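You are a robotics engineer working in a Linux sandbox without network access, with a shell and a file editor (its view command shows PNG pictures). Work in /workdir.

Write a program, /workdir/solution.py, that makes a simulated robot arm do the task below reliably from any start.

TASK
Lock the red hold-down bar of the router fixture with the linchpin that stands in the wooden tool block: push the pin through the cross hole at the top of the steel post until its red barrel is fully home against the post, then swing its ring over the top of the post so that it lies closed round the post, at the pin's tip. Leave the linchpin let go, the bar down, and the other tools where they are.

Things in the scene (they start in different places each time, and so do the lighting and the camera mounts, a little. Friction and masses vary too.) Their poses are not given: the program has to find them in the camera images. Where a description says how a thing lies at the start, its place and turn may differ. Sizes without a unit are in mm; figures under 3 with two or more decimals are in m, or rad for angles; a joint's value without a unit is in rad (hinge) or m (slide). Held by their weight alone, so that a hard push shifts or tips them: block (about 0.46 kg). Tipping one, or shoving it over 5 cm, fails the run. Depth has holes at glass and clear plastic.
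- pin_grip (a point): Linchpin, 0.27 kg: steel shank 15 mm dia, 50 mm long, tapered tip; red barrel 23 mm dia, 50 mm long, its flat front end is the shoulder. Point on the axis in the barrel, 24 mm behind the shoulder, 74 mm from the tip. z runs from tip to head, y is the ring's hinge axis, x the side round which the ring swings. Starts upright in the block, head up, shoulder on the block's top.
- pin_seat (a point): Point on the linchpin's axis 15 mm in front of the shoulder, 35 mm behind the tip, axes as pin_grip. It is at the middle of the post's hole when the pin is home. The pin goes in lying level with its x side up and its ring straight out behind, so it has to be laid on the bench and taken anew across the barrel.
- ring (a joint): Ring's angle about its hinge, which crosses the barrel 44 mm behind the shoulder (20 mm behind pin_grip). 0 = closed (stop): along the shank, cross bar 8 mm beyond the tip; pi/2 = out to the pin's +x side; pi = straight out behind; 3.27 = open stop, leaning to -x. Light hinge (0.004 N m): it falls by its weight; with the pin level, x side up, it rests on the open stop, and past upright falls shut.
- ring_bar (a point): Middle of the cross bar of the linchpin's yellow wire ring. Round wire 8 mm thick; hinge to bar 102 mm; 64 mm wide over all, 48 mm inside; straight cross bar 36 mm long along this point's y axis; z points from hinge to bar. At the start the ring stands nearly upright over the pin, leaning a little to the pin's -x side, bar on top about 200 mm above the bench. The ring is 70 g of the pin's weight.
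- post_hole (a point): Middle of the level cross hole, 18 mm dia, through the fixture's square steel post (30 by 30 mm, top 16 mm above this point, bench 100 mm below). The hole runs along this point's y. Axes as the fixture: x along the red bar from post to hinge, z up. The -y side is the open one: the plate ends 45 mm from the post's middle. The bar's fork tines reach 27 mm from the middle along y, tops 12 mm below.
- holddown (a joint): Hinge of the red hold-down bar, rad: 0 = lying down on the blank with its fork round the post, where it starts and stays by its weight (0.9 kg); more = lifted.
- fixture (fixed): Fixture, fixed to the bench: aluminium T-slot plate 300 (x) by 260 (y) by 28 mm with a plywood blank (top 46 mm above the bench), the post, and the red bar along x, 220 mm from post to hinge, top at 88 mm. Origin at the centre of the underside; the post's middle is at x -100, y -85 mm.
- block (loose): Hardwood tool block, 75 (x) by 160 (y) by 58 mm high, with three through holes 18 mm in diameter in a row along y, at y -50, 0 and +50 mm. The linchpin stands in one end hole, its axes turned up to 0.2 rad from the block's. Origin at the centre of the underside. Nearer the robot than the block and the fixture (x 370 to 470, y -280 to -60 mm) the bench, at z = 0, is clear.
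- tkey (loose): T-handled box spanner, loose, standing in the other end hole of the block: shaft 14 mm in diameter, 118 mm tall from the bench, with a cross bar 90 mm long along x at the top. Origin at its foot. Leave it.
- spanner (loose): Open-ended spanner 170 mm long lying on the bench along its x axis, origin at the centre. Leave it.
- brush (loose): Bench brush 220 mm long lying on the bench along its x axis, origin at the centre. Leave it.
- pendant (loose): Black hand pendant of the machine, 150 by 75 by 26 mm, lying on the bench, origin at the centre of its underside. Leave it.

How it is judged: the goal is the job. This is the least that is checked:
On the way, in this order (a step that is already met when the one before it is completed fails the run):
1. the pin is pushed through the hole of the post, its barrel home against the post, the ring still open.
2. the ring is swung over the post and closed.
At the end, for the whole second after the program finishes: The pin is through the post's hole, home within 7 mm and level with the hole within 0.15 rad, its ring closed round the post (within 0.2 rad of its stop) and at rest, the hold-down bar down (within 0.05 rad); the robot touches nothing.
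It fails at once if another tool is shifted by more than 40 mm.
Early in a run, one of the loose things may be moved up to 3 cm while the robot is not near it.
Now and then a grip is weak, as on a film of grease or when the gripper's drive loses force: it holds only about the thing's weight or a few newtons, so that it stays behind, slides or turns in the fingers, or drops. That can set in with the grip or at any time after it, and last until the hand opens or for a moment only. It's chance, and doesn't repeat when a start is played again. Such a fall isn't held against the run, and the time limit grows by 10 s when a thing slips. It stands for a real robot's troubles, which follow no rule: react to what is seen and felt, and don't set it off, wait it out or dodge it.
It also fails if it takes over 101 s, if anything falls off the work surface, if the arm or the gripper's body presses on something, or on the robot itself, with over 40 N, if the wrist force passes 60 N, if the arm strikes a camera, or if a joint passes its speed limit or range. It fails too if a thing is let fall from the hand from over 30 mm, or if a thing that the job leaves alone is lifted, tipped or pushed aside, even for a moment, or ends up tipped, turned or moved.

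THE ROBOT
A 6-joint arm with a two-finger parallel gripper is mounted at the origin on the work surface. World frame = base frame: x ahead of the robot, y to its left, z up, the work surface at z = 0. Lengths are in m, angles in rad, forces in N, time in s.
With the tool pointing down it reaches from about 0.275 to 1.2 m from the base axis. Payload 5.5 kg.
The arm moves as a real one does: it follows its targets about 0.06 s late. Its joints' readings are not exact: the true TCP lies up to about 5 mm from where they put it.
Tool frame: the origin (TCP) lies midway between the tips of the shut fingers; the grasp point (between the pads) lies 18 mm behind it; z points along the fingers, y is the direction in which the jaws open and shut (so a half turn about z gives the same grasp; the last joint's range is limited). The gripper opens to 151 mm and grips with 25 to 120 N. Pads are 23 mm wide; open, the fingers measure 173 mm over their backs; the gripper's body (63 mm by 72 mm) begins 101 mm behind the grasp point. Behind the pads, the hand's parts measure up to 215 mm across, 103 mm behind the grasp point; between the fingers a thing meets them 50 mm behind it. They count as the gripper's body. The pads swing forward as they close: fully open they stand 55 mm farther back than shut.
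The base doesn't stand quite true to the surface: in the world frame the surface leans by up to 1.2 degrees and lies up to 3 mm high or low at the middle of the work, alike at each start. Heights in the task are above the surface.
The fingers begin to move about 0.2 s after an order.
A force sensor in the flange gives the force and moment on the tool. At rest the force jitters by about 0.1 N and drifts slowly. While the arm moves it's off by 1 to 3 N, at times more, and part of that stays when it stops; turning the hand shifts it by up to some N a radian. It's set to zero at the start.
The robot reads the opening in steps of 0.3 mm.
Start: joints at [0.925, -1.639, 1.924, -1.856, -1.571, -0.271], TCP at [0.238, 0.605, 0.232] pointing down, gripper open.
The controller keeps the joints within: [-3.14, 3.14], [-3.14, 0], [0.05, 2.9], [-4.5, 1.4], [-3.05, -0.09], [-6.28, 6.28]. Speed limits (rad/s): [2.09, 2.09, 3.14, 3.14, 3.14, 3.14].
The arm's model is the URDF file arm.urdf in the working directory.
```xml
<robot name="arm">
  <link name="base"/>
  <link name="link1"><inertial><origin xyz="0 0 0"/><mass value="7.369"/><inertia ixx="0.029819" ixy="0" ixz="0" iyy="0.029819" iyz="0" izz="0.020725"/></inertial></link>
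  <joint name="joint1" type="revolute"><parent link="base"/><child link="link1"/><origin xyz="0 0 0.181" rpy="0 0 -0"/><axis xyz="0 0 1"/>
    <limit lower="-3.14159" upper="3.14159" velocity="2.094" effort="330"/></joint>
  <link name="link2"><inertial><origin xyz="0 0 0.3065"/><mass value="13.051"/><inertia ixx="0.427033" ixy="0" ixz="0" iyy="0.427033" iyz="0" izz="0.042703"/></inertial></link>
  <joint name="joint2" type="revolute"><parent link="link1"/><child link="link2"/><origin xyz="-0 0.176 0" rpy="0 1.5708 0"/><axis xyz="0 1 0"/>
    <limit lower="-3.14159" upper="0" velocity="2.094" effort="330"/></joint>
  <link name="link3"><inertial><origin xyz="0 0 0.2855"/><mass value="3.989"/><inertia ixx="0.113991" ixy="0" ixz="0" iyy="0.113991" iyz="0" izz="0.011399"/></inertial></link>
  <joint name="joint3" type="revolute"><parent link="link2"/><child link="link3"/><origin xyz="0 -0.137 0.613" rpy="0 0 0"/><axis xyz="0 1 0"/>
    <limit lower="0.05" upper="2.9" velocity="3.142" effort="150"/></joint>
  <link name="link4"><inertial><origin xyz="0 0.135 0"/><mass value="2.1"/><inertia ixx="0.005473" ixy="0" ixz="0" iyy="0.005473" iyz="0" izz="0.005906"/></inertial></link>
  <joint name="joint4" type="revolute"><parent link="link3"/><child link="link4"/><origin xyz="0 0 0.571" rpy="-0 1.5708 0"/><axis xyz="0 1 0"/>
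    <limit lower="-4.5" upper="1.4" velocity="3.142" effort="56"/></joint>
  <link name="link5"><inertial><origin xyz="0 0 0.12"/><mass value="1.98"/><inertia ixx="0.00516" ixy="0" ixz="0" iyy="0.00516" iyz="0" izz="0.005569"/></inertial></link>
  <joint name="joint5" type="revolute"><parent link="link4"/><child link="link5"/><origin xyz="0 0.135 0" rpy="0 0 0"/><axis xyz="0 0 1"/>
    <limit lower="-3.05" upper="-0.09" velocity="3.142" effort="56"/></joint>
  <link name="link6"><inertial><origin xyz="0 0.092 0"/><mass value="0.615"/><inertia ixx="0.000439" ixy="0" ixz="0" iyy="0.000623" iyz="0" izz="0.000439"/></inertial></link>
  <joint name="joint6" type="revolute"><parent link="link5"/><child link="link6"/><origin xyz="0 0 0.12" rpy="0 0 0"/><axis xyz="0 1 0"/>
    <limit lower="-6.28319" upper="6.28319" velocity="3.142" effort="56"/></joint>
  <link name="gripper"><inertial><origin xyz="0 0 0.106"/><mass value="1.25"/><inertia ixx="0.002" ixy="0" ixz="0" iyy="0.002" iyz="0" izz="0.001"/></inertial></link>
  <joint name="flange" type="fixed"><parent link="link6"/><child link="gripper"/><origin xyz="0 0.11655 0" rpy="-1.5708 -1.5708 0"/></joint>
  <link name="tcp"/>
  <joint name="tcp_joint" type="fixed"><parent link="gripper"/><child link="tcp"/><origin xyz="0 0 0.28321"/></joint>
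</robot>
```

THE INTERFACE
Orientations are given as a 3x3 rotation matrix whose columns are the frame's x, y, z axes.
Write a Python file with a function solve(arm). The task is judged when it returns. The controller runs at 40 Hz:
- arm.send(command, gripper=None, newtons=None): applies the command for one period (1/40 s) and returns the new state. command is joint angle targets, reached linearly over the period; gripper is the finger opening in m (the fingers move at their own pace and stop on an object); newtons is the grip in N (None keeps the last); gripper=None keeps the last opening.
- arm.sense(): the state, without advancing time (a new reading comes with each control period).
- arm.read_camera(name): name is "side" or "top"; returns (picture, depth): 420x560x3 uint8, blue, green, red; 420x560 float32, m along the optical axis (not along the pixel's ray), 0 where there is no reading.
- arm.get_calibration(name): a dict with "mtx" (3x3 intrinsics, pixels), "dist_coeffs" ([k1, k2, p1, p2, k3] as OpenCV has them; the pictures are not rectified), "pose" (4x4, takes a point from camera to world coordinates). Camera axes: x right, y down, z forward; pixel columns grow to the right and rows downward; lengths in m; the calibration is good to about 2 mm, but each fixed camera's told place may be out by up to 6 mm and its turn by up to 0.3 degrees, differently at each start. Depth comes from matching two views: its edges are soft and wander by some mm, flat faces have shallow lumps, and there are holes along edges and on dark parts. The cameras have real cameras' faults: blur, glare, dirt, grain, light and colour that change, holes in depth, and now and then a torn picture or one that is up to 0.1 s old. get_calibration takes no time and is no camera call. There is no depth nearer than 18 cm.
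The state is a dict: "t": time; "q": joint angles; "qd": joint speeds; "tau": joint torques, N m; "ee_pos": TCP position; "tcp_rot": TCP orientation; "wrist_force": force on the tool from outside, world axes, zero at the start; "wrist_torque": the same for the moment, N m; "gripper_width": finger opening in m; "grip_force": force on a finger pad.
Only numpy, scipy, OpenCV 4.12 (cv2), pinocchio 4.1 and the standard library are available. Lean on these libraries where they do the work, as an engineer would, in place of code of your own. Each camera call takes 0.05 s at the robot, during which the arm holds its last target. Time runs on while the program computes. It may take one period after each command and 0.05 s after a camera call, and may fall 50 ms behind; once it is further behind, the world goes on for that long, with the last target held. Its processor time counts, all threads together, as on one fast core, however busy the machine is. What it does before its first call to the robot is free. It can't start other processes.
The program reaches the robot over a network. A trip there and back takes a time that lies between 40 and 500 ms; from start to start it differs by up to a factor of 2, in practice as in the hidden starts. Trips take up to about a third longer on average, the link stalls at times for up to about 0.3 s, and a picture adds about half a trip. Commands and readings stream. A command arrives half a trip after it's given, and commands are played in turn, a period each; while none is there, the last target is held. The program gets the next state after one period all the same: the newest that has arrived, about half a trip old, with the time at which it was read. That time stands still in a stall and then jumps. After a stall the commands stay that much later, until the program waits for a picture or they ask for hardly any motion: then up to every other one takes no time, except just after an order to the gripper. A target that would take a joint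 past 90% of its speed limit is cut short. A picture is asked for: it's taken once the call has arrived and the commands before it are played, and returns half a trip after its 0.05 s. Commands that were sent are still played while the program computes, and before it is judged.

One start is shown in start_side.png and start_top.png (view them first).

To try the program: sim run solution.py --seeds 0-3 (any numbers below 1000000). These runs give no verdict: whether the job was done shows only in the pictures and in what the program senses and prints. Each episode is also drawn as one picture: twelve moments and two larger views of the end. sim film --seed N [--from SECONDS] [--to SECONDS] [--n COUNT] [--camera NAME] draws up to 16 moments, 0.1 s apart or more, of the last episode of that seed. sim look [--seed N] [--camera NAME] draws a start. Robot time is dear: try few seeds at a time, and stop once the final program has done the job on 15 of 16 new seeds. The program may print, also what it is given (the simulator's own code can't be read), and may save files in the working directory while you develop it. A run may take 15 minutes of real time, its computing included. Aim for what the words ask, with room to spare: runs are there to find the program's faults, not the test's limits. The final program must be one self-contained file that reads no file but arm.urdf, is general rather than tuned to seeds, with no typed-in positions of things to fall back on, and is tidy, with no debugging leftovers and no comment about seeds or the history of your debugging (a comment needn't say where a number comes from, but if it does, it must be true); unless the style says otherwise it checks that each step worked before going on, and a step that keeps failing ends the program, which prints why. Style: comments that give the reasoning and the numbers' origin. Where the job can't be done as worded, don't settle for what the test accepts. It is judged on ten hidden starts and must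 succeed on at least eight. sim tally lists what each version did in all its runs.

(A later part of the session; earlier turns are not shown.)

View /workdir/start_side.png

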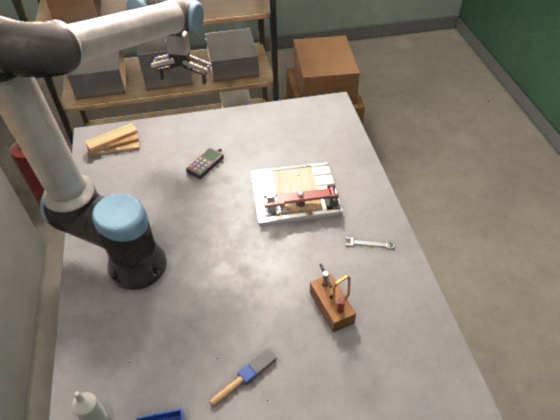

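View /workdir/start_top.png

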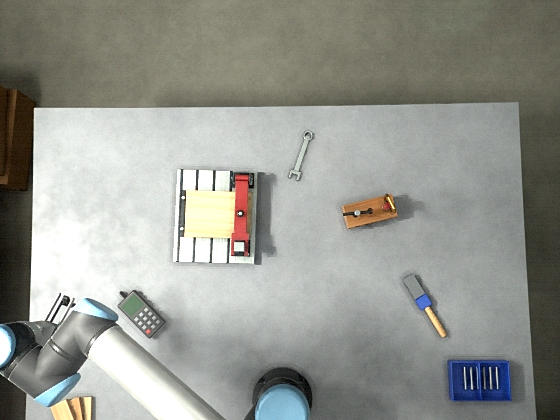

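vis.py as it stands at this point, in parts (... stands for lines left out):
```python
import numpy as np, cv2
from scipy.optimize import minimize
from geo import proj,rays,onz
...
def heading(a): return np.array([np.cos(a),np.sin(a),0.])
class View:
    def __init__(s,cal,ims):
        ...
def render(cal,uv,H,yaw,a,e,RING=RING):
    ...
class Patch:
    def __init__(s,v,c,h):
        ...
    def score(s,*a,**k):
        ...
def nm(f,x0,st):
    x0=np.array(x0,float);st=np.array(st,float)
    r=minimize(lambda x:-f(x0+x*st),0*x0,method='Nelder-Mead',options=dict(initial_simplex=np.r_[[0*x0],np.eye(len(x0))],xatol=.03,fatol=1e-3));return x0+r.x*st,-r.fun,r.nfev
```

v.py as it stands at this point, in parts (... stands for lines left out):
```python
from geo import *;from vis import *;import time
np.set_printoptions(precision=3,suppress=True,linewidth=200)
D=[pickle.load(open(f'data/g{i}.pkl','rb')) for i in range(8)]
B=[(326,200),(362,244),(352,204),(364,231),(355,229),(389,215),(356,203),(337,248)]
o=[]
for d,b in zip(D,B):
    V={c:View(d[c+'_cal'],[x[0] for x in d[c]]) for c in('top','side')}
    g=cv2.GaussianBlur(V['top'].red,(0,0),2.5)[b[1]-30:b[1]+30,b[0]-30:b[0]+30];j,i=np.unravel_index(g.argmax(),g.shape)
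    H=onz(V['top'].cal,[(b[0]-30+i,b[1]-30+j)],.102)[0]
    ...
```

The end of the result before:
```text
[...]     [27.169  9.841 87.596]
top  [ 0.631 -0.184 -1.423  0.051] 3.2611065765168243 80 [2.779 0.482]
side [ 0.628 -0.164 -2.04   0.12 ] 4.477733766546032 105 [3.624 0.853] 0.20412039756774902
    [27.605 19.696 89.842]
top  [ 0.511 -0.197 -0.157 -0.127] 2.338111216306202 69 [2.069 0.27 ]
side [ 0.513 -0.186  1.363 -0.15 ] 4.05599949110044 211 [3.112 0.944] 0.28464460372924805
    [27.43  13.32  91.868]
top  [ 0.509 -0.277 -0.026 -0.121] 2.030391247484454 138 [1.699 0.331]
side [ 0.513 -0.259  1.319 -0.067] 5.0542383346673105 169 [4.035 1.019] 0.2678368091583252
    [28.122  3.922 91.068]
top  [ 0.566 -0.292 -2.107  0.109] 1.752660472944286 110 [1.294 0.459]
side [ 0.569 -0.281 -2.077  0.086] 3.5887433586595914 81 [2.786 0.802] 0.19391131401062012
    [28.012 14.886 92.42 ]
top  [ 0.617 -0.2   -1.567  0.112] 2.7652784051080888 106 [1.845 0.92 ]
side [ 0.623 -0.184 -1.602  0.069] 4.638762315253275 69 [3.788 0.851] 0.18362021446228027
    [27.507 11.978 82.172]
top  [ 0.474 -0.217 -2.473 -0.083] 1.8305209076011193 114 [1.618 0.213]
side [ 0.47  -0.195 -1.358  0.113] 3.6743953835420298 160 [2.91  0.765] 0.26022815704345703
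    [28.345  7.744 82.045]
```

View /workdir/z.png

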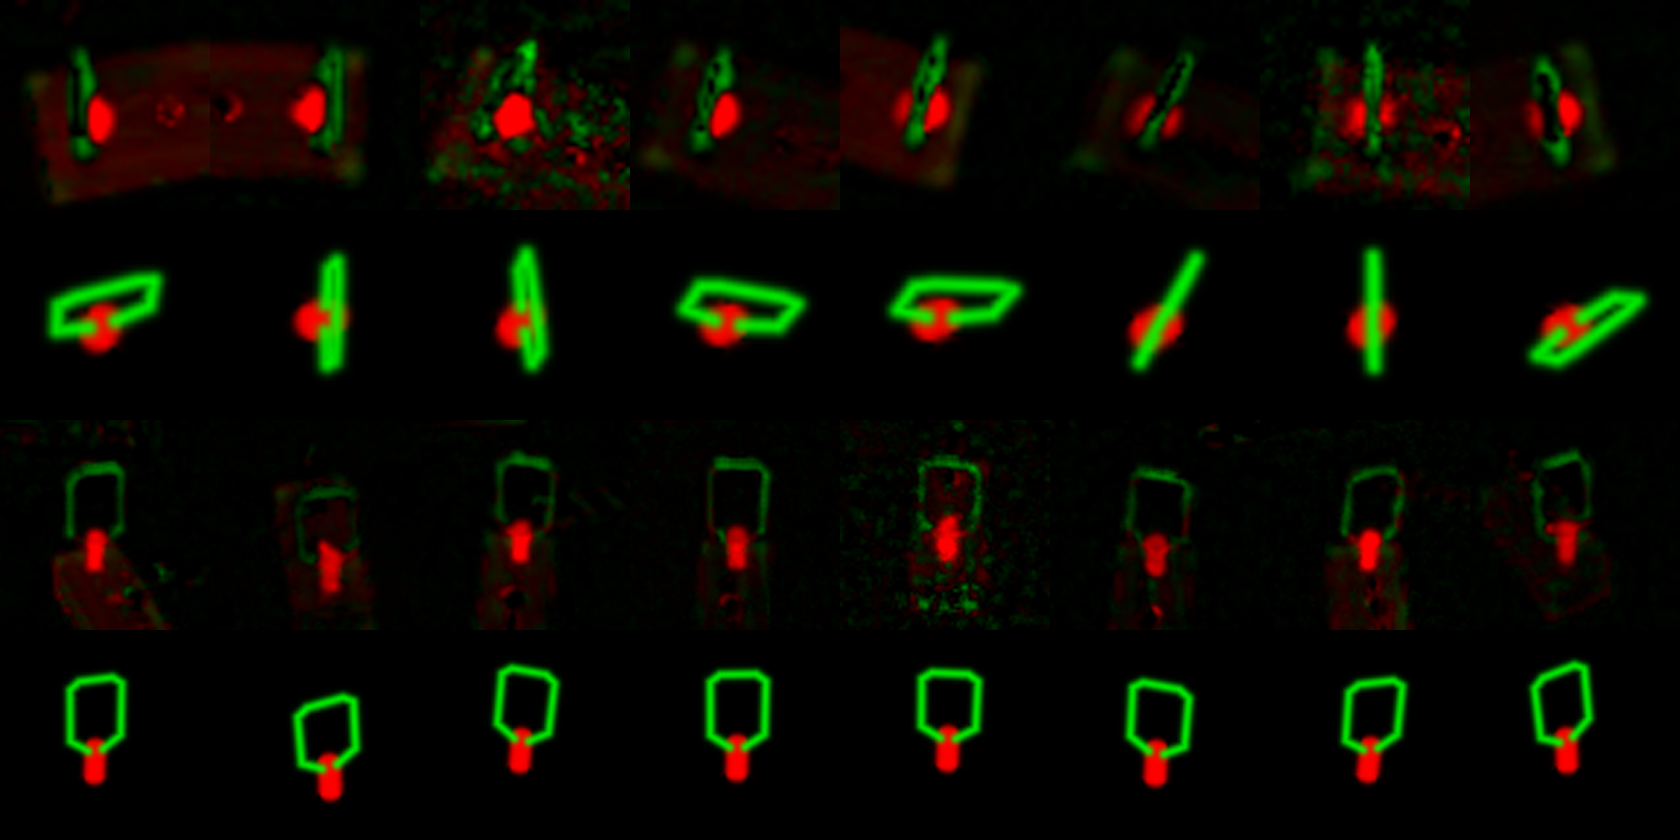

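```bash
cd /workdir; cat > solution.py <<'E'
"""Lock the hold-down bar of the router fixture with the linchpin.

1. Find the post in the top view and touch it on three faces. That places the hole to a
   fraction of a millimetre in the arm's own readings, and corrects the cameras.
2. Take the pin by the sides of its ring, draw it out of the block and lay it on the bench.
3. Take it anew across the barrel, check how it sits in the hand, and push it home.
4. Let go, and guide the ring over the post between the open jaws.
Each step is followed by a look at the pin, and the next step is chosen from what is seen, so
a pin that stayed behind, slid or dropped is simply taken up from where it is.

All poses are in the bench frame: the world frame, tipped and raised to lie in the bench top.
"""
from dataclasses import dataclass, replace

import cv2
import numpy as np
import pinocchio
from scipy.optimize import minimize

cv2.setNumThreads(1)

DT = 1 / 40
UP = np.array([0.0, 0.0, 1.0])
UPRIGHT = np.pi / 2
deg = np.radians

# Linchpin, from the task's description. Lengths along the pin count from the ring's hinge.
SHOULDER, TIP, HEAD = 0.044, 0.094, 0.006
BARREL_R, SHANK_R, WIRE_R = 0.0115, 0.0075, 0.004
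RING_LENGTH, RING_WIDTH = 0.102, 0.064
OPEN_STOP = 3.27 - np.pi
# Half the ring's centre line as (sideways, from the hinge); corners measured in the pictures.
RING_HALF = np.array([[0.008, 0.0], [0.028, 0.014], [0.028, 0.091], [0.018, RING_LENGTH]])

# Fixture and block, from the task's description.
POST_HALF, POST_TOP, HOLE_Z, BAR_TOP = 0.015, 0.116, 0.100, 0.088
BLOCK_TOP = 0.058
CLEAR_BENCH = np.array([0.42, -0.17])   # middle of the patch of bench described as clear

PAD_HALF = 0.0115                       # half the pads' width
LINK = 0.080                            # finger link that puts the pads 55 mm back at 151 mm
RING_GRIP = 0.062                       # on the ring's straight sides, this far from the hinge
BARREL_GRIP = 0.020                     # pin_grip, in front of the hinge
TRAVEL_Z = 0.26                         # fingertips clear the standing ring (about 0.21)
CARRY_Z = 0.15                          # the drooping ring clears the T-key (0.118)
LOOK_FROM = np.array([0.27, 0.33, 0.28])  # hand here: the arm hides the work from neither camera


class StepFailed(Exception):
    """A step did not work; another look and another try may put it right."""


class GiveUp(Exception):
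    """The job cannot be finished."""


def heading(yaw):
    return np.array([np.cos(yaw), np.sin(yaw), 0.0])


def backward(yaw, rise):
    """Unit vector that points against the heading `yaw`, raised by `rise` (pi/2 = straight up)."""
    return -heading(yaw) * np.cos(rise) + UP * np.sin(rise)


def wrap(angle):
    return (angle + np.pi) % (2 * np.pi) - np.pi


def hand_rotation(yaw, rise=UPRIGHT, twist=0.0):
    """Hand whose wrist lies along backward(yaw, rise); untwisted, its jaws close across `yaw`."""
    z, y = -backward(yaw, rise), heading(yaw - np.pi / 2)
    return np.column_stack([np.cross(y, z), y, z]) @ pinocchio.exp3(UP * twist)


def pad_setback(width):
    """How far behind the TCP the fingertips stand at a given opening."""
    return LINK - np.sqrt(LINK ** 2 - (width / 2) ** 2)


@dataclass
class Pin:
    """Pose of the linchpin with its hinge axis level.

    Lying, the tip points along `yaw`. The head lies along backward(yaw, rise) from the hinge
    and the ring along backward(yaw, ring), so that standing, the pin's +x side faces `yaw`.
    """
    hinge: np.ndarray
    yaw: float
    rise: float
    ring: float

    def on_axis(self, ahead):
        return self.hinge - ahead * backward(self.yaw, self.rise)

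    def on_ring(self, out):
        return self.hinge + out * backward(self.yaw, self.ring)


@dataclass
class Post:
    hole: np.ndarray    # middle of the cross hole
    yaw: float          # direction in which the pin goes in

    def seated(self, gap, ring):
        """The pin in the hole, `gap` short of home."""
        return Pin(self.hole - heading(self.yaw) * (POST_HALF + SHOULDER + gap), self.yaw, 0.0, ring)


# --------------------------------------------------------------------------------------- vision

class Camera:
    def __init__(self, arm, name):
        self.arm, self.name = arm, name
        calibration = arm.get_calibration(name)
        self.mtx, self.dist = calibration["mtx"], calibration["dist_coeffs"]
        self.rot = np.array(calibration["pose"])[:3, :3]
        self.pos = np.array(calibration["pose"])[:3, 3]

    def project(self, points):
        local = (np.reshape(points, (-1, 3)) - self.pos) @ self.rot
        xy = local[:, :2] / local[:, 2:]
        r2 = (xy ** 2).sum(1, keepdims=True)
        k1, k2, p1, p2, k3 = self.dist
        xy = (xy * (1 + r2 * (k1 + r2 * (k2 + r2 * k3)) + 2 * (xy @ [[p2], [p1]])) + r2 * [p2, p1])
        return xy * self.mtx.diagonal()[:2] + self.mtx[:2, 2]

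    def rays(self, pixels):
        xy = cv2.undistortPoints(np.asarray(pixels, float).reshape(-1, 1, 2), self.mtx, self.dist)
        return np.column_stack([xy[:, 0], np.ones(len(xy))]) @ self.rot.T

    def at_height(self, pixel, z):
        ray = self.rays(pixel)[0]
        return self.pos + ray * (z - self.pos[2]) / ray[2]

    def sample(self, image, points):
        """The image's values at a 2-D array of points in space."""
        pixels = self.project(points).reshape(*points.shape[:2], 2).astype(np.float32)
        return cv2.remap(image, pixels, None, cv2.INTER_LINEAR, borderMode=cv2.BORDER_REPLICATE)

    def look(self, frames=3):
        return View(self, [self.arm.read_camera(self.name) for _ in range(frames)])


def bench_grid(xs, ys, z=0.0):
    x, y = np.meshgrid(xs, ys, indexing="ij")
    return np.dstack([x, y, np.full_like(x, z)])


class View:
    """Colour maps of one camera. The median of three frames drops a torn one and some grain."""

    def __init__(self, camera, frames):
        self.camera, self.depth = camera, frames[-1][1]
        image = np.median([frame[0] for frame in frames], axis=0).astype(np.float32)
        # The bench is grey and fills most of the work area, so it serves as the white balance.
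        bench = camera.sample(image, bench_grid(np.linspace(0.3, 0.9, 20), np.linspace(-0.5, 0.5, 20)))
        self.image = cv2.GaussianBlur(image / np.median(bench, axis=(0, 1)), (0, 0), 0.5)
        b, g, r = cv2.split(self.image)
        light = 0.3 + (r + g + b) / 3
        # Positive on red paint, negative on yellow, near zero on grey and on the block's wood.
        hue = ((r - g) - 1.2 * (g - b)) / light
        self.red = np.clip(np.minimum(hue, (r - g) / light), 0, 0.5)
        # In shade the wire is as brown as the block, but it is thin: keep only narrow yellow.
        yellow = (np.minimum(g, r) - b) / light - np.minimum(hue, 0) - 0.3 * self.red
        broad = cv2.medianBlur(np.clip(yellow * 150 + 50, 0, 255).astype(np.uint8), 11)
        self.wire = np.clip(yellow - (broad.astype(np.float32) - 50) / 150, -0.05, 0.3)

    def bench_slope(self):
        """dz/dx and dz/dy of the bench from depth, leaving out what stands on it."""
        rows, cols = np.mgrid[0:self.depth.shape[0]:4, 0:self.depth.shape[1]:4].reshape(2, -1)
        rays = self.camera.rays(np.column_stack([cols, rows]))
        x, y, z = (self.camera.pos + rays * self.depth[rows, cols, None]).T
        keep = area = (x > 0.25) & (x < 1.0) & (abs(y) < 0.6) & (abs(z) < 0.04)
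        design = np.column_stack([x, y, np.ones_like(x)])
        for _ in range(5):
            plane = np.linalg.lstsq(design[keep], z[keep], rcond=None)[0]
            error = z - design @ plane
            keep = area & (abs(error) < 2.3 * error[keep].std())
        return plane[:2]


def unit(values):
    values = values.ravel() - values.mean()
    return values / (np.linalg.norm(values) + 1e-9)


def maximise(score, start, steps):
    """Nelder-Mead from `start`, with `steps` as the parameters' scales. Returns (best, score)."""
    start, steps, n = np.asarray(start, float), np.asarray(steps), len(start)
    result = minimize(lambda x: -score(start + x * steps), np.zeros(n), method="Nelder-Mead",
                      options=dict(initial_simplex=np.vstack([np.zeros(n), np.eye(n)]),
                                   xatol=0.05, fatol=1e-3, maxfev=60 * n))
    return start + result.x * steps, -result.fun


class Patch:
    """A piece of a view, against which poses of the pin are drawn and scored."""

    def __init__(self, view, centre, radius):
        self.camera = camera = view.camera
        self.scale = camera.mtx[0, 0] / ((centre - camera.pos) @ camera.rot[:, 2])
        col, row = camera.project(centre)[0].round().astype(int)
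        half = int(radius * self.scale)
        rows, cols = np.mgrid[row - half:row + half, col - half:col + half].reshape(2, -1)
        height, width = view.red.shape
        inside = rows.clip(0, height - 1), cols.clip(0, width - 1)
        self.pixels = np.vstack([cols, rows]).astype(np.float32)
        self.red, self.wire = unit(view.red[inside]), unit(view.wire[inside])

    def match(self, pin):
        """Correlations of the barrel with the red map and of the ring with the wire map."""
        def cover(distance):    # edges are blurred over about a pixel
            return 0.5 - 0.5 * np.tanh(distance / 1.1)

        outline = np.vstack([RING_HALF * [-1, 1], RING_HALF[::-1]])
        axes = np.array([heading(pin.yaw + np.pi / 2), backward(pin.yaw, pin.ring)])
        middle = pin.on_axis((SHOULDER - HEAD) / 2)
        drawn = self.camera.project(np.vstack([pin.hinge + outline @ axes, middle, pin.on_axis(-HEAD)]))
        drawn = drawn.astype(np.float32)

        corners = drawn[:-2, :, None]
        edges, offsets = np.diff(corners, axis=0), self.pixels - corners[:-1]
        share = ((offsets * edges).sum(1) / ((edges ** 2).sum(1) + 1e-6)).clip(0, 1)
        to_wire = np.sqrt(((offsets - share[:, None] * edges) ** 2).sum(1).min(0))
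        ring = cover(to_wire - WIRE_R * self.scale)

        # A cylinder is seen as a rectangle with half an ellipse at each end.
        axis = drawn[-1] - drawn[-2]
        half_length = np.linalg.norm(axis) + 1e-6
        along, across = abs(np.array([axis, [-axis[1], axis[0]]]) / half_length
                            @ (self.pixels - drawn[-2, :, None]))
        sight = middle - self.camera.pos
        end_on = abs(sight @ backward(pin.yaw, pin.rise)) / np.linalg.norm(sight)
        radius = BARREL_R * self.scale
        cap = end_on * np.sqrt(np.maximum(radius ** 2 - across ** 2, 0))
        barrel = cover(np.maximum(across - radius, along - half_length - cap)) * (1 - ring)
        return np.array([unit(barrel) @ self.red, unit(ring) @ self.wire])

    def score(self, pin):
        return self.match(pin) @ [0.35, 0.65]   # the ring tells more about the pose


def find_post(view):
    """Fit the red bar's outline, whose fork tells its two ends apart."""
    grid = bench_grid(np.arange(-0.05, 0.26, 0.002), np.arange(-0.044, 0.045, 0.002))
    x, y = grid[..., 0], abs(grid[..., 1])
    # Outline about the post's middle, measured in top views rectified to the bar's height.
    fork = (x > -0.026) & (x < 0.044) & (y < 0.027) & ~((x < 0.022) & (y < 0.017))
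    bar = (x >= 0.044) & (x < 0.230) & (y < 0.020) & (np.hypot(x - 0.105, y) > 0.011)
    template = unit(cv2.GaussianBlur((fork | bar).astype(np.float32), (0, 0), 1.0))

    def score(pose):
        points = grid @ pinocchio.exp3(UP * pose[2]).T + [pose[0], pose[1], BAR_TOP]
        return unit(view.camera.sample(view.red, points)) @ template

    red = (cv2.GaussianBlur(view.red, (0, 0), 1.0) > 0.15).astype(np.uint8)
    starts = []
    for contour in cv2.findContours(red, cv2.RETR_EXTERNAL, cv2.CHAIN_APPROX_NONE)[0]:
        if cv2.contourArea(contour) > 250:      # the whole bar covers about 1100 pixels
            dx, dy, cx, cy = cv2.fitLine(contour, cv2.DIST_L2, 0, 0.01, 0.01).ravel()
            centre = view.camera.at_height([cx, cy], BAR_TOP)
            along = view.camera.at_height([cx + dx, cy + dy], BAR_TOP) - centre
            for yaw in np.arctan2(along[1], along[0]) + np.array([0, np.pi]):
                starts += [[*(centre - back * heading(yaw))[:2], yaw] for back in np.arange(0.04, 0.17, 0.01)]
    if starts:
        pose, quality = maximise(score, max(starts, key=score), [0.003, 0.003, 0.02])
        if quality > 0.75:
            return Post(np.array([pose[0], pose[1], HOLE_Z]), wrap(pose[2] + np.pi / 2))
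    raise StepFailed("the red bar is not to be seen")


def fit_standing(top, side, start):
    """Fit the standing pin in both views. Returns it and the side camera's remaining offset."""
    above, beside = Patch(top, start.on_ring(0.05), 0.06), Patch(side, start.on_ring(0.03), 0.105)

    def pose(x):
        return Pin(np.array([x[0], x[1], start.hinge[2]]), x[2], UPRIGHT, UPRIGHT - x[3])

    def offset(x):
        return side.camera.rot[:, :2] @ x[4:]

    def side_score(x):
        return beside.score(replace(pose(x), hinge=pose(x).hinge + offset(x)))

    def score(x):
        return above.score(pose(x)) + side_score(x)

    x = np.array([*start.hinge[:2], start.yaw, 0.0, 0.0, 0.0])
    shifts = np.arange(-0.024, 0.025, 0.006)
    x = max((x + [0, 0, 0, 0, u, v] for u in shifts for v in shifts), key=side_score)
    fits = [maximise(score, x + [0, 0, 0, lean, 0, 0], [0.002, 0.002, 0.1, 0.04, 0.003, 0.003])
            for lean in (-0.1, 0.1)]
    x = max(fits, key=lambda fit: fit[1])[0]
    if x[3] < 0:        # the ring leans to the pin's -x side
        x[2:4] = wrap(x[2] + np.pi), -x[3]
    return pose(x), offset(x)


def find_loose_pin(view):
    """Search the top view for the pin: standing in the block, or lying with its ring open or shut."""
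    blurred = cv2.GaussianBlur(view.red, (0, 0), 2.5)
    peaks = np.argwhere((blurred == cv2.dilate(blurred, np.ones((15, 15)))) & (blurred > 0.1))
    shapes = [(BLOCK_TOP + SHOULDER, UPRIGHT, UPRIGHT), (BARREL_R, 0.0, -0.07), (BARREL_R, 0.0, np.pi)]
    best, best_score = None, 0.0
    for row, col in peaks:
        spot = view.camera.at_height([col, row], 0.05)
        if not (0.2 < np.hypot(*spot[:2]) < 1.0 and spot[0] > 0.1 and abs(spot[1]) < 0.6):
            continue
        patch = Patch(view, spot, 0.14)
        for z, rise, ring in shapes:
            def pose(x):
                middle = np.array([x[0], x[1], 0.0])
                hinge = middle + (SHOULDER - HEAD) / 2 * backward(x[2], rise) * [1, 1, 0] + UP * z
                return Pin(hinge, x[2], rise, ring)

            def score(x):
                return np.sqrt(patch.match(pose(x)).clip(1e-3).prod())

            xy = view.camera.at_height([col, row], z)[:2]
            x = max(([*xy, yaw] for yaw in np.arange(-np.pi, np.pi, 0.15)), key=score)
            if score(x) > 0.6 * max(best_score, 0.3):
                x, value = maximise(score, x, [0.003, 0.003, 0.05])
                if value > best_score:
                    best, best_score = pose(x), value
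    return best, best_score


def fit_seated(view, post):
    """The best fit of the pin in the post's hole: (gap to home, ring's rise, match)."""
    patch = Patch(view, post.seated(0.0, 0.0).hinge, 0.14)
    rises = np.r_[-0.17, np.linspace(0.6, np.pi, 9)]
    gap, ring = max(((gap, ring) for gap in np.arange(0, 0.036, 0.005) for ring in rises),
                    key=lambda x: patch.score(post.seated(*x)))
    (gap, ring), _ = maximise(lambda x: patch.score(post.seated(*x)), [gap, ring], [0.002, 0.1])
    return gap, ring, patch.match(post.seated(gap, ring))


def choose_lay_spot(view, post, yaw):
    """Where to put the hinge of a pin laid along `yaw`: on bare bench, with room for the hand."""
    cell = 0.004
    xs, ys = np.arange(0.15, 0.7, cell), np.arange(-0.5, 0.3, cell)
    grid = bench_grid(xs, ys)
    plan = np.clip(view.camera.sample(view.image, grid) * 128, 0, 255).astype(np.uint8)
    plan = cv2.GaussianBlur(plan, (0, 0), 1.0)
    # Things are coloured or stand out from their surroundings; soft shadows do neither.
    taken = (cv2.absdiff(plan, cv2.medianBlur(plan, 31)).max(2) > 40) | (np.ptp(plan, axis=2) > 35)
    # The fixture's plate about the post, from the description.
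    along, across = np.moveaxis((grid - post.hole) @ np.array(
        [heading(post.yaw - np.pi / 2), heading(post.yaw)]).T, 2, 0)
    taken |= (along > -0.05) & (along < 0.25) & (across > -0.045) & (across < 0.215)
    room = cv2.distanceTransform((~taken).astype(np.uint8), cv2.DIST_L2, 5) * cell

    def merit(hinge):
        line = hinge + np.linspace(-0.12, TIP, 9)[:, None] * heading(yaw)[:2]
        i, j = ((line - [xs[0], ys[0]]) / cell).round().astype(int).T
        return min(room[i, j].min(), 0.11) - 0.1 * np.linalg.norm(hinge - CLEAR_BENCH)

    # 0.32 m from the base axis leaves a margin to the arm's inner reach of 0.275 m.
    spots = [np.array([x, y]) for x in np.arange(0.28, 0.48, 0.01) for y in np.arange(-0.22, -0.1, 0.01)
             if np.hypot(x, y + 0.03) > 0.32]
    return np.append(max(spots, key=merit), BARREL_R)


# --------------------------------------------------------------------------------------- motion

class Robot:
    """Cartesian motion in the bench frame, watched for collisions and for a lost grip."""

    def __init__(self, arm):
        self.model = pinocchio.buildModelFromUrdf("arm.urdf")
        self.data, self.tcp = self.model.createData(), self.model.getFrameId("tcp")
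        self.arm, self.state = arm, arm.sense()
        self.q = np.array(self.state["q"])
        self.bench = pinocchio.SE3.Identity()
        self.held_width = None      # opening at which the thing in the hand was gripped

    def target(self):
        pinocchio.framesForwardKinematics(self.model, self.data, self.q)
        pose = self.bench.actInv(self.data.oMf[self.tcp])
        return pose.translation.copy(), pose.rotation.copy()

    def position(self):
        return self.bench.actInv(np.array(self.state["ee_pos"]))

    def joints(self, position, rotation, q):
        goal = self.bench * pinocchio.SE3(rotation, position)
        for _ in range(30):
            jacobian = pinocchio.computeFrameJacobian(self.model, self.data, q, self.tcp)
            pose = pinocchio.updateFramePlacement(self.model, self.data, self.tcp)
            error = pinocchio.log6(pose.actInv(goal)).vector
            if abs(error).max() < 1e-6:
                margin = np.minimum(q - self.model.lowerPositionLimit, self.model.upperPositionLimit - q)
                if margin.min() > 0.05:
                    return q
                break
            q = q + np.linalg.solve(jacobian, error)
        raise StepFailed("a pose is out of the arm's reach")

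    def send(self, gripper=None, newtons=None):
        self.state = self.arm.send(self.q, gripper, newtons)
        if self.held_width and self.state["gripper_width"] < self.held_width - 0.006:
            self.held_width = None
            raise StepFailed("the pin slid out of the fingers")

    def step(self, position, rotation):
        self.q = self.joints(position, rotation, self.q)
        self.send()

    def wrench(self, periods=4):
        """Mean force and moment at rest, the zero for the next contact."""
        readings = []
        for _ in range(periods):
            self.send()
            readings.append(np.r_[self.state["wrist_force"], self.state["wrist_torque"]])
        return np.mean(readings, axis=0)

    def settle(self):
        """Wait until the readings, which come late, show the arm at its target."""
        for _ in range(40):
            self.send()
            if abs(self.state["q"] - self.q).max() < 4e-4:
                break

    def follow(self, path, speed=0.45, spin=1.5):
        """Run through path(0..1) -> (position, rotation) with minimum jerk, at these mean rates."""
        poses = [path(u) for u in np.linspace(0, 1, 25)]
        plan = [self.q]
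        for pose in poses[1:]:
            plan.append(self.joints(*pose, plan[-1]))
        length = sum(np.linalg.norm(b[0] - a[0]) for a, b in zip(poses, poses[1:]))
        turn = sum(np.linalg.norm(pinocchio.log3(a[1].T @ b[1])) for a, b in zip(poses, poses[1:]))
        # Minimum jerk peaks at 1.875 times its mean speed and at 5.8 length / T^2 acceleration:
        # keep to 75 % of the joints' speed limits and to 2 m/s^2.
        joint_time = (abs(np.diff(plan, axis=0)) * 24 / self.model.velocityLimit).max() * 1.875 / 0.75
        seconds = max(length / speed, turn / spin, joint_time, np.sqrt(2.9 * length), 0.2)
        rest_force, trail = self.state["wrist_force"], []
        for s in np.linspace(0, 1, int(seconds / DT) + 2)[1:]:
            trail.append(self.q)
            self.step(*path(s ** 3 * (10 - 15 * s + 6 * s ** 2)))
            if np.linalg.norm(self.state["wrist_force"]) > max(25, np.linalg.norm(rest_force) + 15):
                for self.q in trail[:-25:-2]:
                    self.send()
                raise StepFailed("the hand ran into something")

    def move(self, position, rotation=None, speed=0.45, spin=1.5, turn_sign=0):
        """Straight move. A non-zero `turn_sign` fixes the sense of a large turn about the vertical."""
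        start, start_rotation = self.target()
        turn = np.zeros(3) if rotation is None else pinocchio.log3(rotation @ start_rotation.T)
        if abs(turn[2]) > 2 and not turn_sign:
            turn_sign = np.sign(self.q[5])      # unwind the last joint
        if abs(turn[2]) > 2 and turn[2] * turn_sign < 0:
            turn = turn * (1 - 2 * np.pi / np.linalg.norm(turn))
        self.follow(lambda u: (start + u * (position - start), pinocchio.exp3(u * turn) @ start_rotation),
                    speed, spin)

    def shift(self, offset, speed=0.45):
        self.move(self.target()[0] + offset, speed=speed)

    def open_to(self, width, wait=True):
        self.held_width = None
        self.send(width, 25)
        for _ in range(80 if wait else 0):
            self.send()
            if abs(self.state["gripper_width"] - width) < 0.0015:
                break

    def grip(self, width, newtons):
        """Close on something `width` wide and check that it is there."""
        self.send(0.0, newtons)
        start, widths = self.state["gripper_width"], []
        for _ in range(80):
            self.send()
            if self.state["gripper_width"] < start - 0.002:
                widths.append((self.state["t"], self.state["gripper_width"]))
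                recent = [w for t, w in widths if t > widths[-1][0] - 0.15]
                if len(recent) < len(widths) and len(set(t for t, _ in widths[-4:])) > 2 and np.ptp(recent) < 0.0005:
                    break
        print("grip", self.state["gripper_width"], self.state["grip_force"], self.state["wrist_force"])
        if abs(self.state["gripper_width"] - width) > 0.004:
            raise StepFailed("the jaws closed to %.0f mm, not %.0f"
                             % (self.state["gripper_width"] * 1e3, width * 1e3))
        self.held_width = self.state["gripper_width"]

    def touch(self, direction, reach, lead, felt):
        """Creep along `direction` until felt(change of wrench); returns where, or None.

        The arm is stiff (measured: about 10 N/mm sideways, up to 45 N/mm downward) and the
        readings are late, so the target never runs more than `lead` ahead of the last reading.
        That bounds the force even while the link stalls.
        """
        self.settle()
        zero = self.wrench()
        start, rotation = self.target()
        travel = 0.0
        for _ in range(int(0.6 * reach / lead / DT) + 40):
            reached = (self.position() - start) @ direction
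            if felt(np.r_[self.state["wrist_force"], self.state["wrist_torque"]] - zero):
                contact = self.position()
                self.step(start + direction * (reached - lead), rotation)
                return contact
            if reached > reach - 0.0002:
                break
            travel = min(travel + lead / 8, reached + lead, reach)
            self.step(start + direction * travel, rotation)
        return None


# ------------------------------------------------------------------------------------- the job

class Job:
    def __init__(self, arm):
        self.robot = Robot(arm)
        self.top, self.side = Camera(arm, "top"), Camera(arm, "side")
        self.post = None
        self.bar_red = None         # where the hold-down bar is red in the top view

    def log(self, *words):
        print("%5.1f s:" % self.robot.state["t"], *words)

    def survey(self):
        """Level the frame to the bench and find the post in the top view."""
        top, side = self.top.look(), self.side.look(1)
        slope = (top.bench_slope() + side.bench_slope()) / 2
        tilt = pinocchio.exp3(np.array([slope[1], -slope[0], 0.0]))
        pivot = np.append(CLEAR_BENCH, 0.0) * [1, 0, 0]
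        self.robot.bench = pinocchio.SE3(tilt, pivot - tilt @ pivot)
        for camera in (self.top, self.side):
            camera.pos, camera.rot = self.robot.bench.actInv(camera.pos), tilt.T @ camera.rot
        self.post = find_post(top)
        bar = self.top.project(self.post.hole * [1, 1, 0] + UP * BAR_TOP + np.array(
            [[-0.03, -0.028], [0.24, -0.028], [0.24, 0.03], [-0.03, 0.03]]) @ np.array(
            [heading(self.post.yaw - np.pi / 2), heading(self.post.yaw)]))
        self.bar_red = cv2.fillConvexPoly(np.zeros(top.red.shape, np.uint8), bar.round().astype(np.int32), 1) > 0
        self.log("post seen", self.post, slope)

    def touch_post(self):
        """Feel the post's top and two faces with the fingers, held as they will hold the pin."""
        robot, seen = self.robot, self.post.hole.copy()
        ahead, across = heading(self.post.yaw), heading(self.post.yaw - np.pi / 2)

        def touch(direction, reach, lead):
            contact = robot.touch(direction, reach, lead, lambda change: robot.state["grip_force"] > 0.5)
            if contact is None:
                raise GiveUp("the post is not where it was seen")
            return contact

        # Camera and arm together may be out by about 15 mm sideways and 10 mm in height.
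        top = seen + UP * (POST_TOP - HOLE_Z)
        robot.open_to(0.0, wait=False)
        robot.move(top + UP * 0.07, hand_rotation(self.post.yaw))
        robot.move(top + UP * 0.011)
        robot.bench = robot.bench * pinocchio.SE3(np.eye(3), UP * (touch(-UP, 0.022, 0.0009)[2] - POST_TOP))

        # The shut fingers' edge against the face with the hole, above the hole's rim.
        start = top - ahead * (POST_HALF + PAD_HALF + 0.017)
        robot.move(top + UP * 0.008)
        robot.move(start + UP * 0.008)
        robot.move(start - UP * 0.009)
        top += ahead * ((touch(ahead, 0.034, 0.002) - top) @ ahead + POST_HALF + PAD_HALF)

        # One pad of the open jaws against a side face: the opening tells where the middle is.
        width = 0.064
        robot.shift(-ahead * 0.003 + UP * 0.002)
        robot.open_to(width, wait=False)
        robot.shift(UP * 0.016)
        robot.move(top + UP * 0.009)
        robot.open_to(width)
        robot.move(top - UP * (0.012 + pad_setback(width)))
        contact = touch(across, 0.034, 0.002)
        top += across * ((contact - top) @ across - (robot.state["gripper_width"] / 2 - POST_HALF))
        robot.move(top - UP * (0.012 + pad_setback(width)))
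        robot.shift(UP * 0.06)

        self.post.hole = top - UP * (POST_TOP - HOLE_Z)
        self.top.pos = self.top.pos + self.post.hole - seen
        self.log("post felt", (self.post.hole - seen) * 1e3, robot.bench.translation * 1e3)

    def step_back(self):
        """Take the hand out of both cameras' way."""
        robot = self.robot
        position, rotation = robot.target()
        if position[2] < 0.14:
            robot.shift(UP * (0.15 - position[2]))
        jaws = np.cross(UP, np.cross(rotation[:, 1], UP))
        robot.move(LOOK_FROM, hand_rotation(np.arctan2(jaws[1], jaws[0]) + np.pi / 2), speed=0.6)

    def look_from_above(self):
        view = self.top.look()
        view.red[self.bar_red] = 0
        return view

    def ring_pose(self, pin, lean, twist):
        """TCP pose for holding the ring's sides, the hand leaning `lean` from the ring to +x."""
        rotation = hand_rotation(pin.yaw, pin.ring + lean, twist)
        # The wires cross the pads 12 mm from the fingertips.
        return pin.on_ring(RING_GRIP) + rotation[:, 2] * (0.012 + pad_setback(RING_WIDTH)), rotation

    def nearest_twist(self, yaw, twists):
        jaws = self.robot.target()[1][:, 1]
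        return max(twists, key=lambda twist: hand_rotation(yaw, UPRIGHT, twist)[:, 1] @ jaws)

    def carry_by_ring(self, start, end, lean, twist, speed):
        def path(u):
            return self.ring_pose(Pin(start.hinge + u * (end.hinge - start.hinge),
                                      start.yaw + u * wrap(end.yaw - start.yaw), 0.0,
                                      start.ring + u * (end.ring - start.ring)), lean, twist)
        self.robot.follow(path, speed, spin=0.9)
        return end

    def draw_and_lay(self, pin, view):
        """Draw the standing pin by its ring and lay it down, x side up, ring out behind.

        The hand starts leaning 35 degrees to the pin's +x side, so that it ends 50 degrees over
        the other way, well clear of the bench, when the ring is nearly flat.
        """
        robot, lean = self.robot, deg(35)
        lay_yaw = np.copysign(np.pi / 2, wrap(pin.yaw))
        spot = choose_lay_spot(view, self.post, lay_yaw)
        self.log("lay at", spot)
        twist = self.nearest_twist(pin.yaw, (0.0, np.pi))
        position, rotation = self.ring_pose(pin, lean, twist)
        robot.open_to(RING_WIDTH + 0.03, wait=False)
        robot.move(position * [1, 1, 0] + UP * TRAVEL_Z - rotation[:, 2] * [0.06, 0.06, 0], rotation)
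        robot.move(position, speed=0.15)
        robot.settle()
        robot.grip(RING_WIDTH, 70)
        zero = robot.wrench()

        # Straight up until the tip is 15 mm over the block, then out across the block's long side.
        pin = self.carry_by_ring(pin, replace(pin, hinge=pin.hinge + UP * (TIP - SHOULDER + 0.015)),
                                 lean, twist, 0.07)
        self.log("lifted", robot.state["wrist_force"] - zero[:3], robot.state["grip_force"])
        pin = self.carry_by_ring(pin, Pin(spot + UP * (pin.hinge[2] - spot[2]), lay_yaw, 0.0, deg(55)),
                                 lean, twist, 0.2)
        self.lay_by_ring(pin, spot, lean, twist)

    def lay_by_ring(self, pin, spot, lean, twist):
        """Lower the pin, which hangs on the open stop: the tip lands and the hinge folds."""
        robot = self.robot
        pin = self.carry_by_ring(pin, replace(pin, hinge=spot + UP * 0.065, ring=deg(35)), lean, twist, 0.15)
        pin = self.carry_by_ring(pin, replace(pin, hinge=spot + UP * 0.003, ring=deg(6)), lean, twist, 0.07)
        robot.settle()
        self.log("laid", robot.state["wrist_force"], robot.state["grip_force"], robot.state["gripper_width"])
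        robot.open_to(RING_WIDTH + 0.025)
        robot.shift(UP * 0.13 - robot.target()[1][:, 2] * 0.03)

    def take_barrel(self, pin):
        """Grip the lying pin across the barrel from above and lift it. Returns the grip's depth."""
        robot, depth = self.robot, BARREL_R - 0.0035    # fingertips 3.5 mm over the bench
        position = pin.on_axis(BARREL_GRIP) - UP * (depth + pad_setback(2 * BARREL_R))
        robot.open_to(0.046, wait=False)
        robot.move(position * [1, 1, 0] + UP * CARRY_Z, hand_rotation(pin.yaw))
        robot.move(position + UP * 0.025)
        robot.move(position, speed=0.04)
        robot.settle()
        robot.grip(2 * BARREL_R, 110)
        robot.move(position * [1, 1, 0] + UP * CARRY_Z, speed=0.15)
        return depth + pad_setback(2 * BARREL_R)

    def held_pitch(self, pin):
        """How the pin sits in the hand, from its ring in the side view."""
        view = self.side.look()
        patch = Patch(view, pin.on_ring(0.04), 0.13)
        grip = pin.on_axis(BARREL_GRIP)
        out = []
        for rise in np.arange(-1.4, 0.7, 0.1):
            hinge = grip + BARREL_GRIP * backward(pin.yaw, rise)
            out.append(maximise(lambda x: patch.match(Pin(hinge + self.side.rot[:, :2] @ x, pin.yaw, rise, rise - OPEN_STOP))[1], [0, 0], [.002, .002]) if abs(rise) < .15 else
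                       (0, patch.match(Pin(hinge, pin.yaw, rise, rise - OPEN_STOP))[1]))
        self.log("held", [(np.round(a * 1e3, 1), round(b, 2)) for a, b in out])

    def insert(self, depth):
        """Gauge the shank's height on the post's top, then push the pin home."""
        robot, post = self.robot, self.post
        ahead, rotation = heading(post.yaw), hand_rotation(post.yaw)
        home = post.seated(0.0, 0.0).on_axis(BARREL_GRIP) - UP * depth
        shank = TIP - SHOULDER
        gauge = home - ahead * (shank - 0.025) + UP * (POST_TOP - HOLE_Z + SHANK_R)
        robot.move(gauge * [1, 1, 0] + UP * CARRY_Z, rotation, speed=0.2, spin=1.3, turn_sign=-1)
        robot.move(gauge + UP * 0.005)
        robot.settle()
        self.held_pitch(replace(post.seated(shank - 0.025, -OPEN_STOP), hinge=gauge + UP * (depth + 0.005) - ahead * BARREL_GRIP))
        contact = robot.touch(-UP, 0.011, 0.0007,
                              lambda change: change[2] > 2.0 and np.linalg.norm(change[3:]) > 0.08)
        if contact is None:
            raise StepFailed("the shank did not meet the post's top")
        self.log("gauge", (contact - gauge) * 1e3)
        home[2] += contact[2] - gauge[2] + 0.0005
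        robot.shift(UP * 0.003)
        robot.move(home - ahead * (shank + 0.007) + UP * (robot.target()[0][2] - home[2]))
        robot.move(home - ahead * (shank + 0.007))
        robot.settle()
        zero = robot.wrench()
        travel, aside = -(shank + 0.007), np.zeros(3)
        for _ in range(400):
            force = robot.state["wrist_force"] - zero[:3]
            reached = (robot.position() - home) @ ahead
            push = -force @ ahead
            sideways = force + push * ahead
            size = np.linalg.norm(sideways)
            if size > 3:
                aside += sideways * (1 - 3 / size) * 4e-6
            if push > 12 or reached > 0.006:
                break
            lead = 0.004 if -0.036 < reached < -0.018 else 0.002
            travel = min(travel + lead / 8, reached + lead)
            robot.step(home + ahead * travel + aside, rotation)
        self.log("pushed", reached * 1e3, force, aside * 1e3)
        robot.step(home + ahead * (reached - 0.0003) + aside, rotation)
        if push <= 12 or reached < -0.007:
            raise GiveUp("not home")
        robot.open_to(0.04)
        robot.shift(UP * 0.06)

    def close_ring(self, gap):
        """Guide the ring's cross bar over the post between the open jaws."""
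        robot, jaws = self.robot, 0.026
        pin = self.post.seated(gap, 0.0)
        pin.hinge[2] -= 0.002
        twist = self.nearest_twist(pin.yaw, (-np.pi / 2, np.pi / 2))

        def pose(ring):
            rise = np.interp(ring, deg([-16, 168]), deg([45, 150]))
            side = np.interp(ring, deg([75, 105]), [1, -1]) * (jaws / 2 - WIRE_R)
            depth = np.interp(ring, deg([-16, 20, 140, 168]), [0.019, 0.016, 0.016, 0.008])
            bar = replace(pin, ring=ring).on_ring(RING_LENGTH)
            return (bar + side * backward(pin.yaw, rise + np.pi / 2) - depth * backward(pin.yaw, rise),
                    hand_rotation(pin.yaw, rise, twist))

        first, last = deg(-18), deg(168)
        position, rotation = pose(first)
        robot.open_to(jaws, wait=False)
        robot.move(position - rotation[:, 2] * 0.055, rotation)
        robot.move(position, speed=0.08)
        robot.follow(lambda u: pose(first + u * (last - first)), speed=0.08)
        robot.shift(heading(pin.yaw) * 0.025 - UP * 0.002, speed=0.03)
        robot.shift(UP * 0.05 + heading(pin.yaw) * 0.02)

    def run(self):
        self.survey()
        self.touch_post()
        self.step_back()
        view = self.look_from_above()
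        pin, q = find_loose_pin(view)
        self.log(pin, q)
        pin, offset = fit_standing(view, self.side.look(), pin)
        self.side.pos = self.side.pos - offset
        self.log(pin, offset)
        self.draw_and_lay(pin, view)
        self.step_back()
        pin, q = find_loose_pin(self.look_from_above())
        self.log(pin, q)
        depth = self.take_barrel(pin)
        self.insert(depth)
        self.close_ring(0.0)
        self.step_back()
        self.log(fit_seated(self.look_from_above(), self.post))


def solve(arm):
    try:
        Job(arm).run()
    except (GiveUp, StepFailed) as reason:
        print("Stopped:", reason)
E
cat > off.py <<'E'
import pickle,time,sys,numpy as np,cv2
import solution as S
np.set_printoptions(precision=3,suppress=True,linewidth=200)
class A:
    def __init__(s,d):s.d=d;s.i=0
    def sense(s):return s.d['s']
    def get_calibration(s,n):return s.d[n+'_cal']
    def read_camera(s,n):s.i+=1;return s.d[n][s.i%3]
o=[]
for i in range(8):
    j=S.Job(A(pickle.load(open(f'data/g{i}.pkl','rb'))));t=time.time();j.survey();t1=time.time()
    v=j.look_from_above();p,q=S.find_loose_pin(v);t2=time.time();print('  ',p,q)
    sv=j.side.look();p,of=S.fit_standing(v,sv,p);t3=time.time();print('  ',p,'lean',S.UPRIGHT-p.ring,of)
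    sp=S.choose_lay_spot(v,j.post,-np.pi/2);print('  ',sp,np.diff([t,t1,t2,t3,time.time()]))
    im=cv2.resize((v.image*128).clip(0,255).astype('u1'),None,fx=2,fy=2)
    a,b=j.top.project([sp+[0,.1,0],sp-[0,.094,0]])*2+.5;cv2.line(im,a.astype(int),b.astype(int),(0,0,255),3)
    ol=np.vstack([S.RING_HALF*[-1,1],S.RING_HALF[::-1]])@np.array([S.heading(p.yaw+np.pi/2),S.backward(p.yaw,p.ring)])+p.hinge
    c=j.top.project(p.hinge)[0].astype(int)-20;z=cv2.resize((v.image[c[1]:c[1]+40,c[0]:c[0]+40]*128).clip(0,255).astype('u1'),None,fx=5,fy=5,interpolation=cv2.INTER_CUBIC)
    cv2.polylines(z,[((j.top.project(ol)-c)*5+2).round().astype('i4')],False,(255,0,0));im=im[230:760,420:860].copy();im[:200,:200]=z;o.append(im)
cv2.imwrite('z.png',np.vstack([np.hstack(o[:4]),np.hstack(o[4:])]))
E
OMP_NUM_THREADS=1 python3 off.py
```

View /workdir/z.png

```text
  0.0 s: post seen Post(hole=array([0.488, 0.228, 0.1  ]), yaw=np.float64(1.237720951319039)) [-0.007 -0.007]
   Pin(hinge=array([0.323, 0.408, 0.011]), yaw=np.float64(-2.191495096339698), rise=0.0, ring=-0.07) 0.47254390457337725
   Pin(hinge=array([0.312, 0.396, 0.011]), yaw=np.float64(0.7718210430371584), rise=1.5707963267948966, ring=np.float64(1.533443800423616)) lean 0.037352526371280614 [ 0.043 -0.011 -0.   ]
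   [ 0.42  -0.17   0.011] [0.1   0.246 0.239 0.014]
  0.0 s: post seen Post(hole=array([0.416, 0.135, 0.1  ]), yaw=np.float64(1.8919440043668203)) [-0.007 -0.008]
   Pin(hinge=array([ 0.46 , -0.289,  0.102]), yaw=np.float64(1.3187613570749679), rise=1.5707963267948966, ring=1.5707963267948966) 0.5657982594054795
   Pin(hinge=array([ 0.46 , -0.298,  0.102]), yaw=np.float64(-1.6051202394175084), rise=1.5707963267948966, ring=np.float64(1.4763225044513342)) lean 0.09447382234356239 [ 0.005 -0.007 -0.006]
   [ 0.3   -0.16   0.011] [0.101 0.168 0.231 0.011]
  0.0 s: post seen Post(hole=array([0.48 , 0.152, 0.1  ]), yaw=np.float64(1.288920519751775)) [-0.    -0.009]
   Pin(hinge=array([ 0.63 , -0.181,  0.102]), yaw=np.float64(-1.4418551691806647), rise=1.5707963267948966, ring=1.5707963267948966) 0.4061318026316848
   Pin(hinge=array([ 0.63 , -0.184,  0.102]), yaw=np.float64(-1.6294531615485397), rise=1.5707963267948966, ring=np.float64(1.5024661201210479)) lean 0.0683302066738487 [-0.003  0.013  0.011]
   [ 0.42  -0.17   0.011] [0.083 0.187 0.176 0.011]
  0.0 s: post seen Post(hole=array([0.411, 0.111, 0.1  ]), yaw=np.float64(1.6317541509495523)) [-0.005 -0.014]
   Pin(hinge=array([0.27 , 0.404, 0.011]), yaw=np.float64(-2.2481062462188124), rise=0.0, ring=-0.07) 0.4752546561525156
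   Pin(hinge=array([0.251, 0.381, 0.011]), yaw=np.float64(-1.9024345632197077), rise=1.5707963267948966, ring=np.float64(0.8538185921090291)) lean 0.7169777346858675 [0.01  0.015 0.016]
   [ 0.34  -0.17   0.011] [0.078 0.193 0.306 0.01 ]
  0.0 s: post seen Post(hole=array([0.435, 0.19 , 0.1  ]), yaw=np.float64(1.270686738996301)) [-0.007 -0.009]
   Pin(hinge=array([0.249, 0.424, 0.011]), yaw=np.float64(-2.4560678858032117), rise=0.0, ring=-0.07) 0.5149984359346335
   Pin(hinge=array([0.241, 0.411, 0.011]), yaw=np.float64(-2.6859137808505147), rise=1.5707963267948966, ring=np.float64(1.5436109405297938)) lean 0.027185386265102807 [-0.014  0.027  0.022]
   [ 0.36  -0.17   0.011] [0.073 0.196 0.276 0.01 ]
  0.0 s: post seen Post(hole=array([0.492, 0.077, 0.1  ]), yaw=np.float64(1.4220656356269252)) [-0.003 -0.01 ]
   Pin(hinge=array([ 0.569, -0.287,  0.102]), yaw=np.float64(-2.0998604458262364), rise=1.5707963267948966, ring=1.5707963267948966) 0.45215671620474934
   Pin(hinge=array([ 0.566, -0.293,  0.102]), yaw=np.float64(-2.0938065475189873), rise=1.5707963267948966, ring=np.float64(1.4767921448404417)) lean 0.09400418195445481 [-0.     0.006  0.005]
   [ 0.39  -0.19   0.011] [0.08  0.139 0.205 0.011]
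  0.0 s: post seen Post(hole=array([0.483, 0.112, 0.1  ]), yaw=np.float64(1.4898970941074445)) [-0.001 -0.014]
   Pin(hinge=array([ 0.616, -0.195,  0.102]), yaw=np.float64(1.5148482761123994), rise=1.5707963267948966, ring=1.5707963267948966) 0.4026875812385435
   Pin(hinge=array([ 0.617, -0.2  ,  0.102]), yaw=np.float64(-1.5422304369042816), rise=1.5707963267948966, ring=np.float64(1.4899834675522912)) lean 0.0808128592426054 [0.002 0.006 0.006]
   [ 0.38  -0.16   0.011] [0.088 0.254 0.232 0.011]
  0.0 s: post seen Post(hole=array([0.376, 0.235, 0.1  ]), yaw=np.float64(1.3779253923812158)) [-0.002 -0.012]
   Pin(hinge=array([0.262, 0.439, 0.011]), yaw=np.float64(-2.125297918401162), rise=0.0, ring=-0.07) 0.49875179910522294
   Pin(hinge=array([0.247, 0.433, 0.011]), yaw=np.float64(1.744661127664605), rise=1.5707963267948966, ring=np.float64(1.3870255764273682)) lean 0.18377075036752832 [0.001 0.017 0.015]
   [ 0.29  -0.17   0.011] [0.079 0.21  0.231 0.01 ]
```

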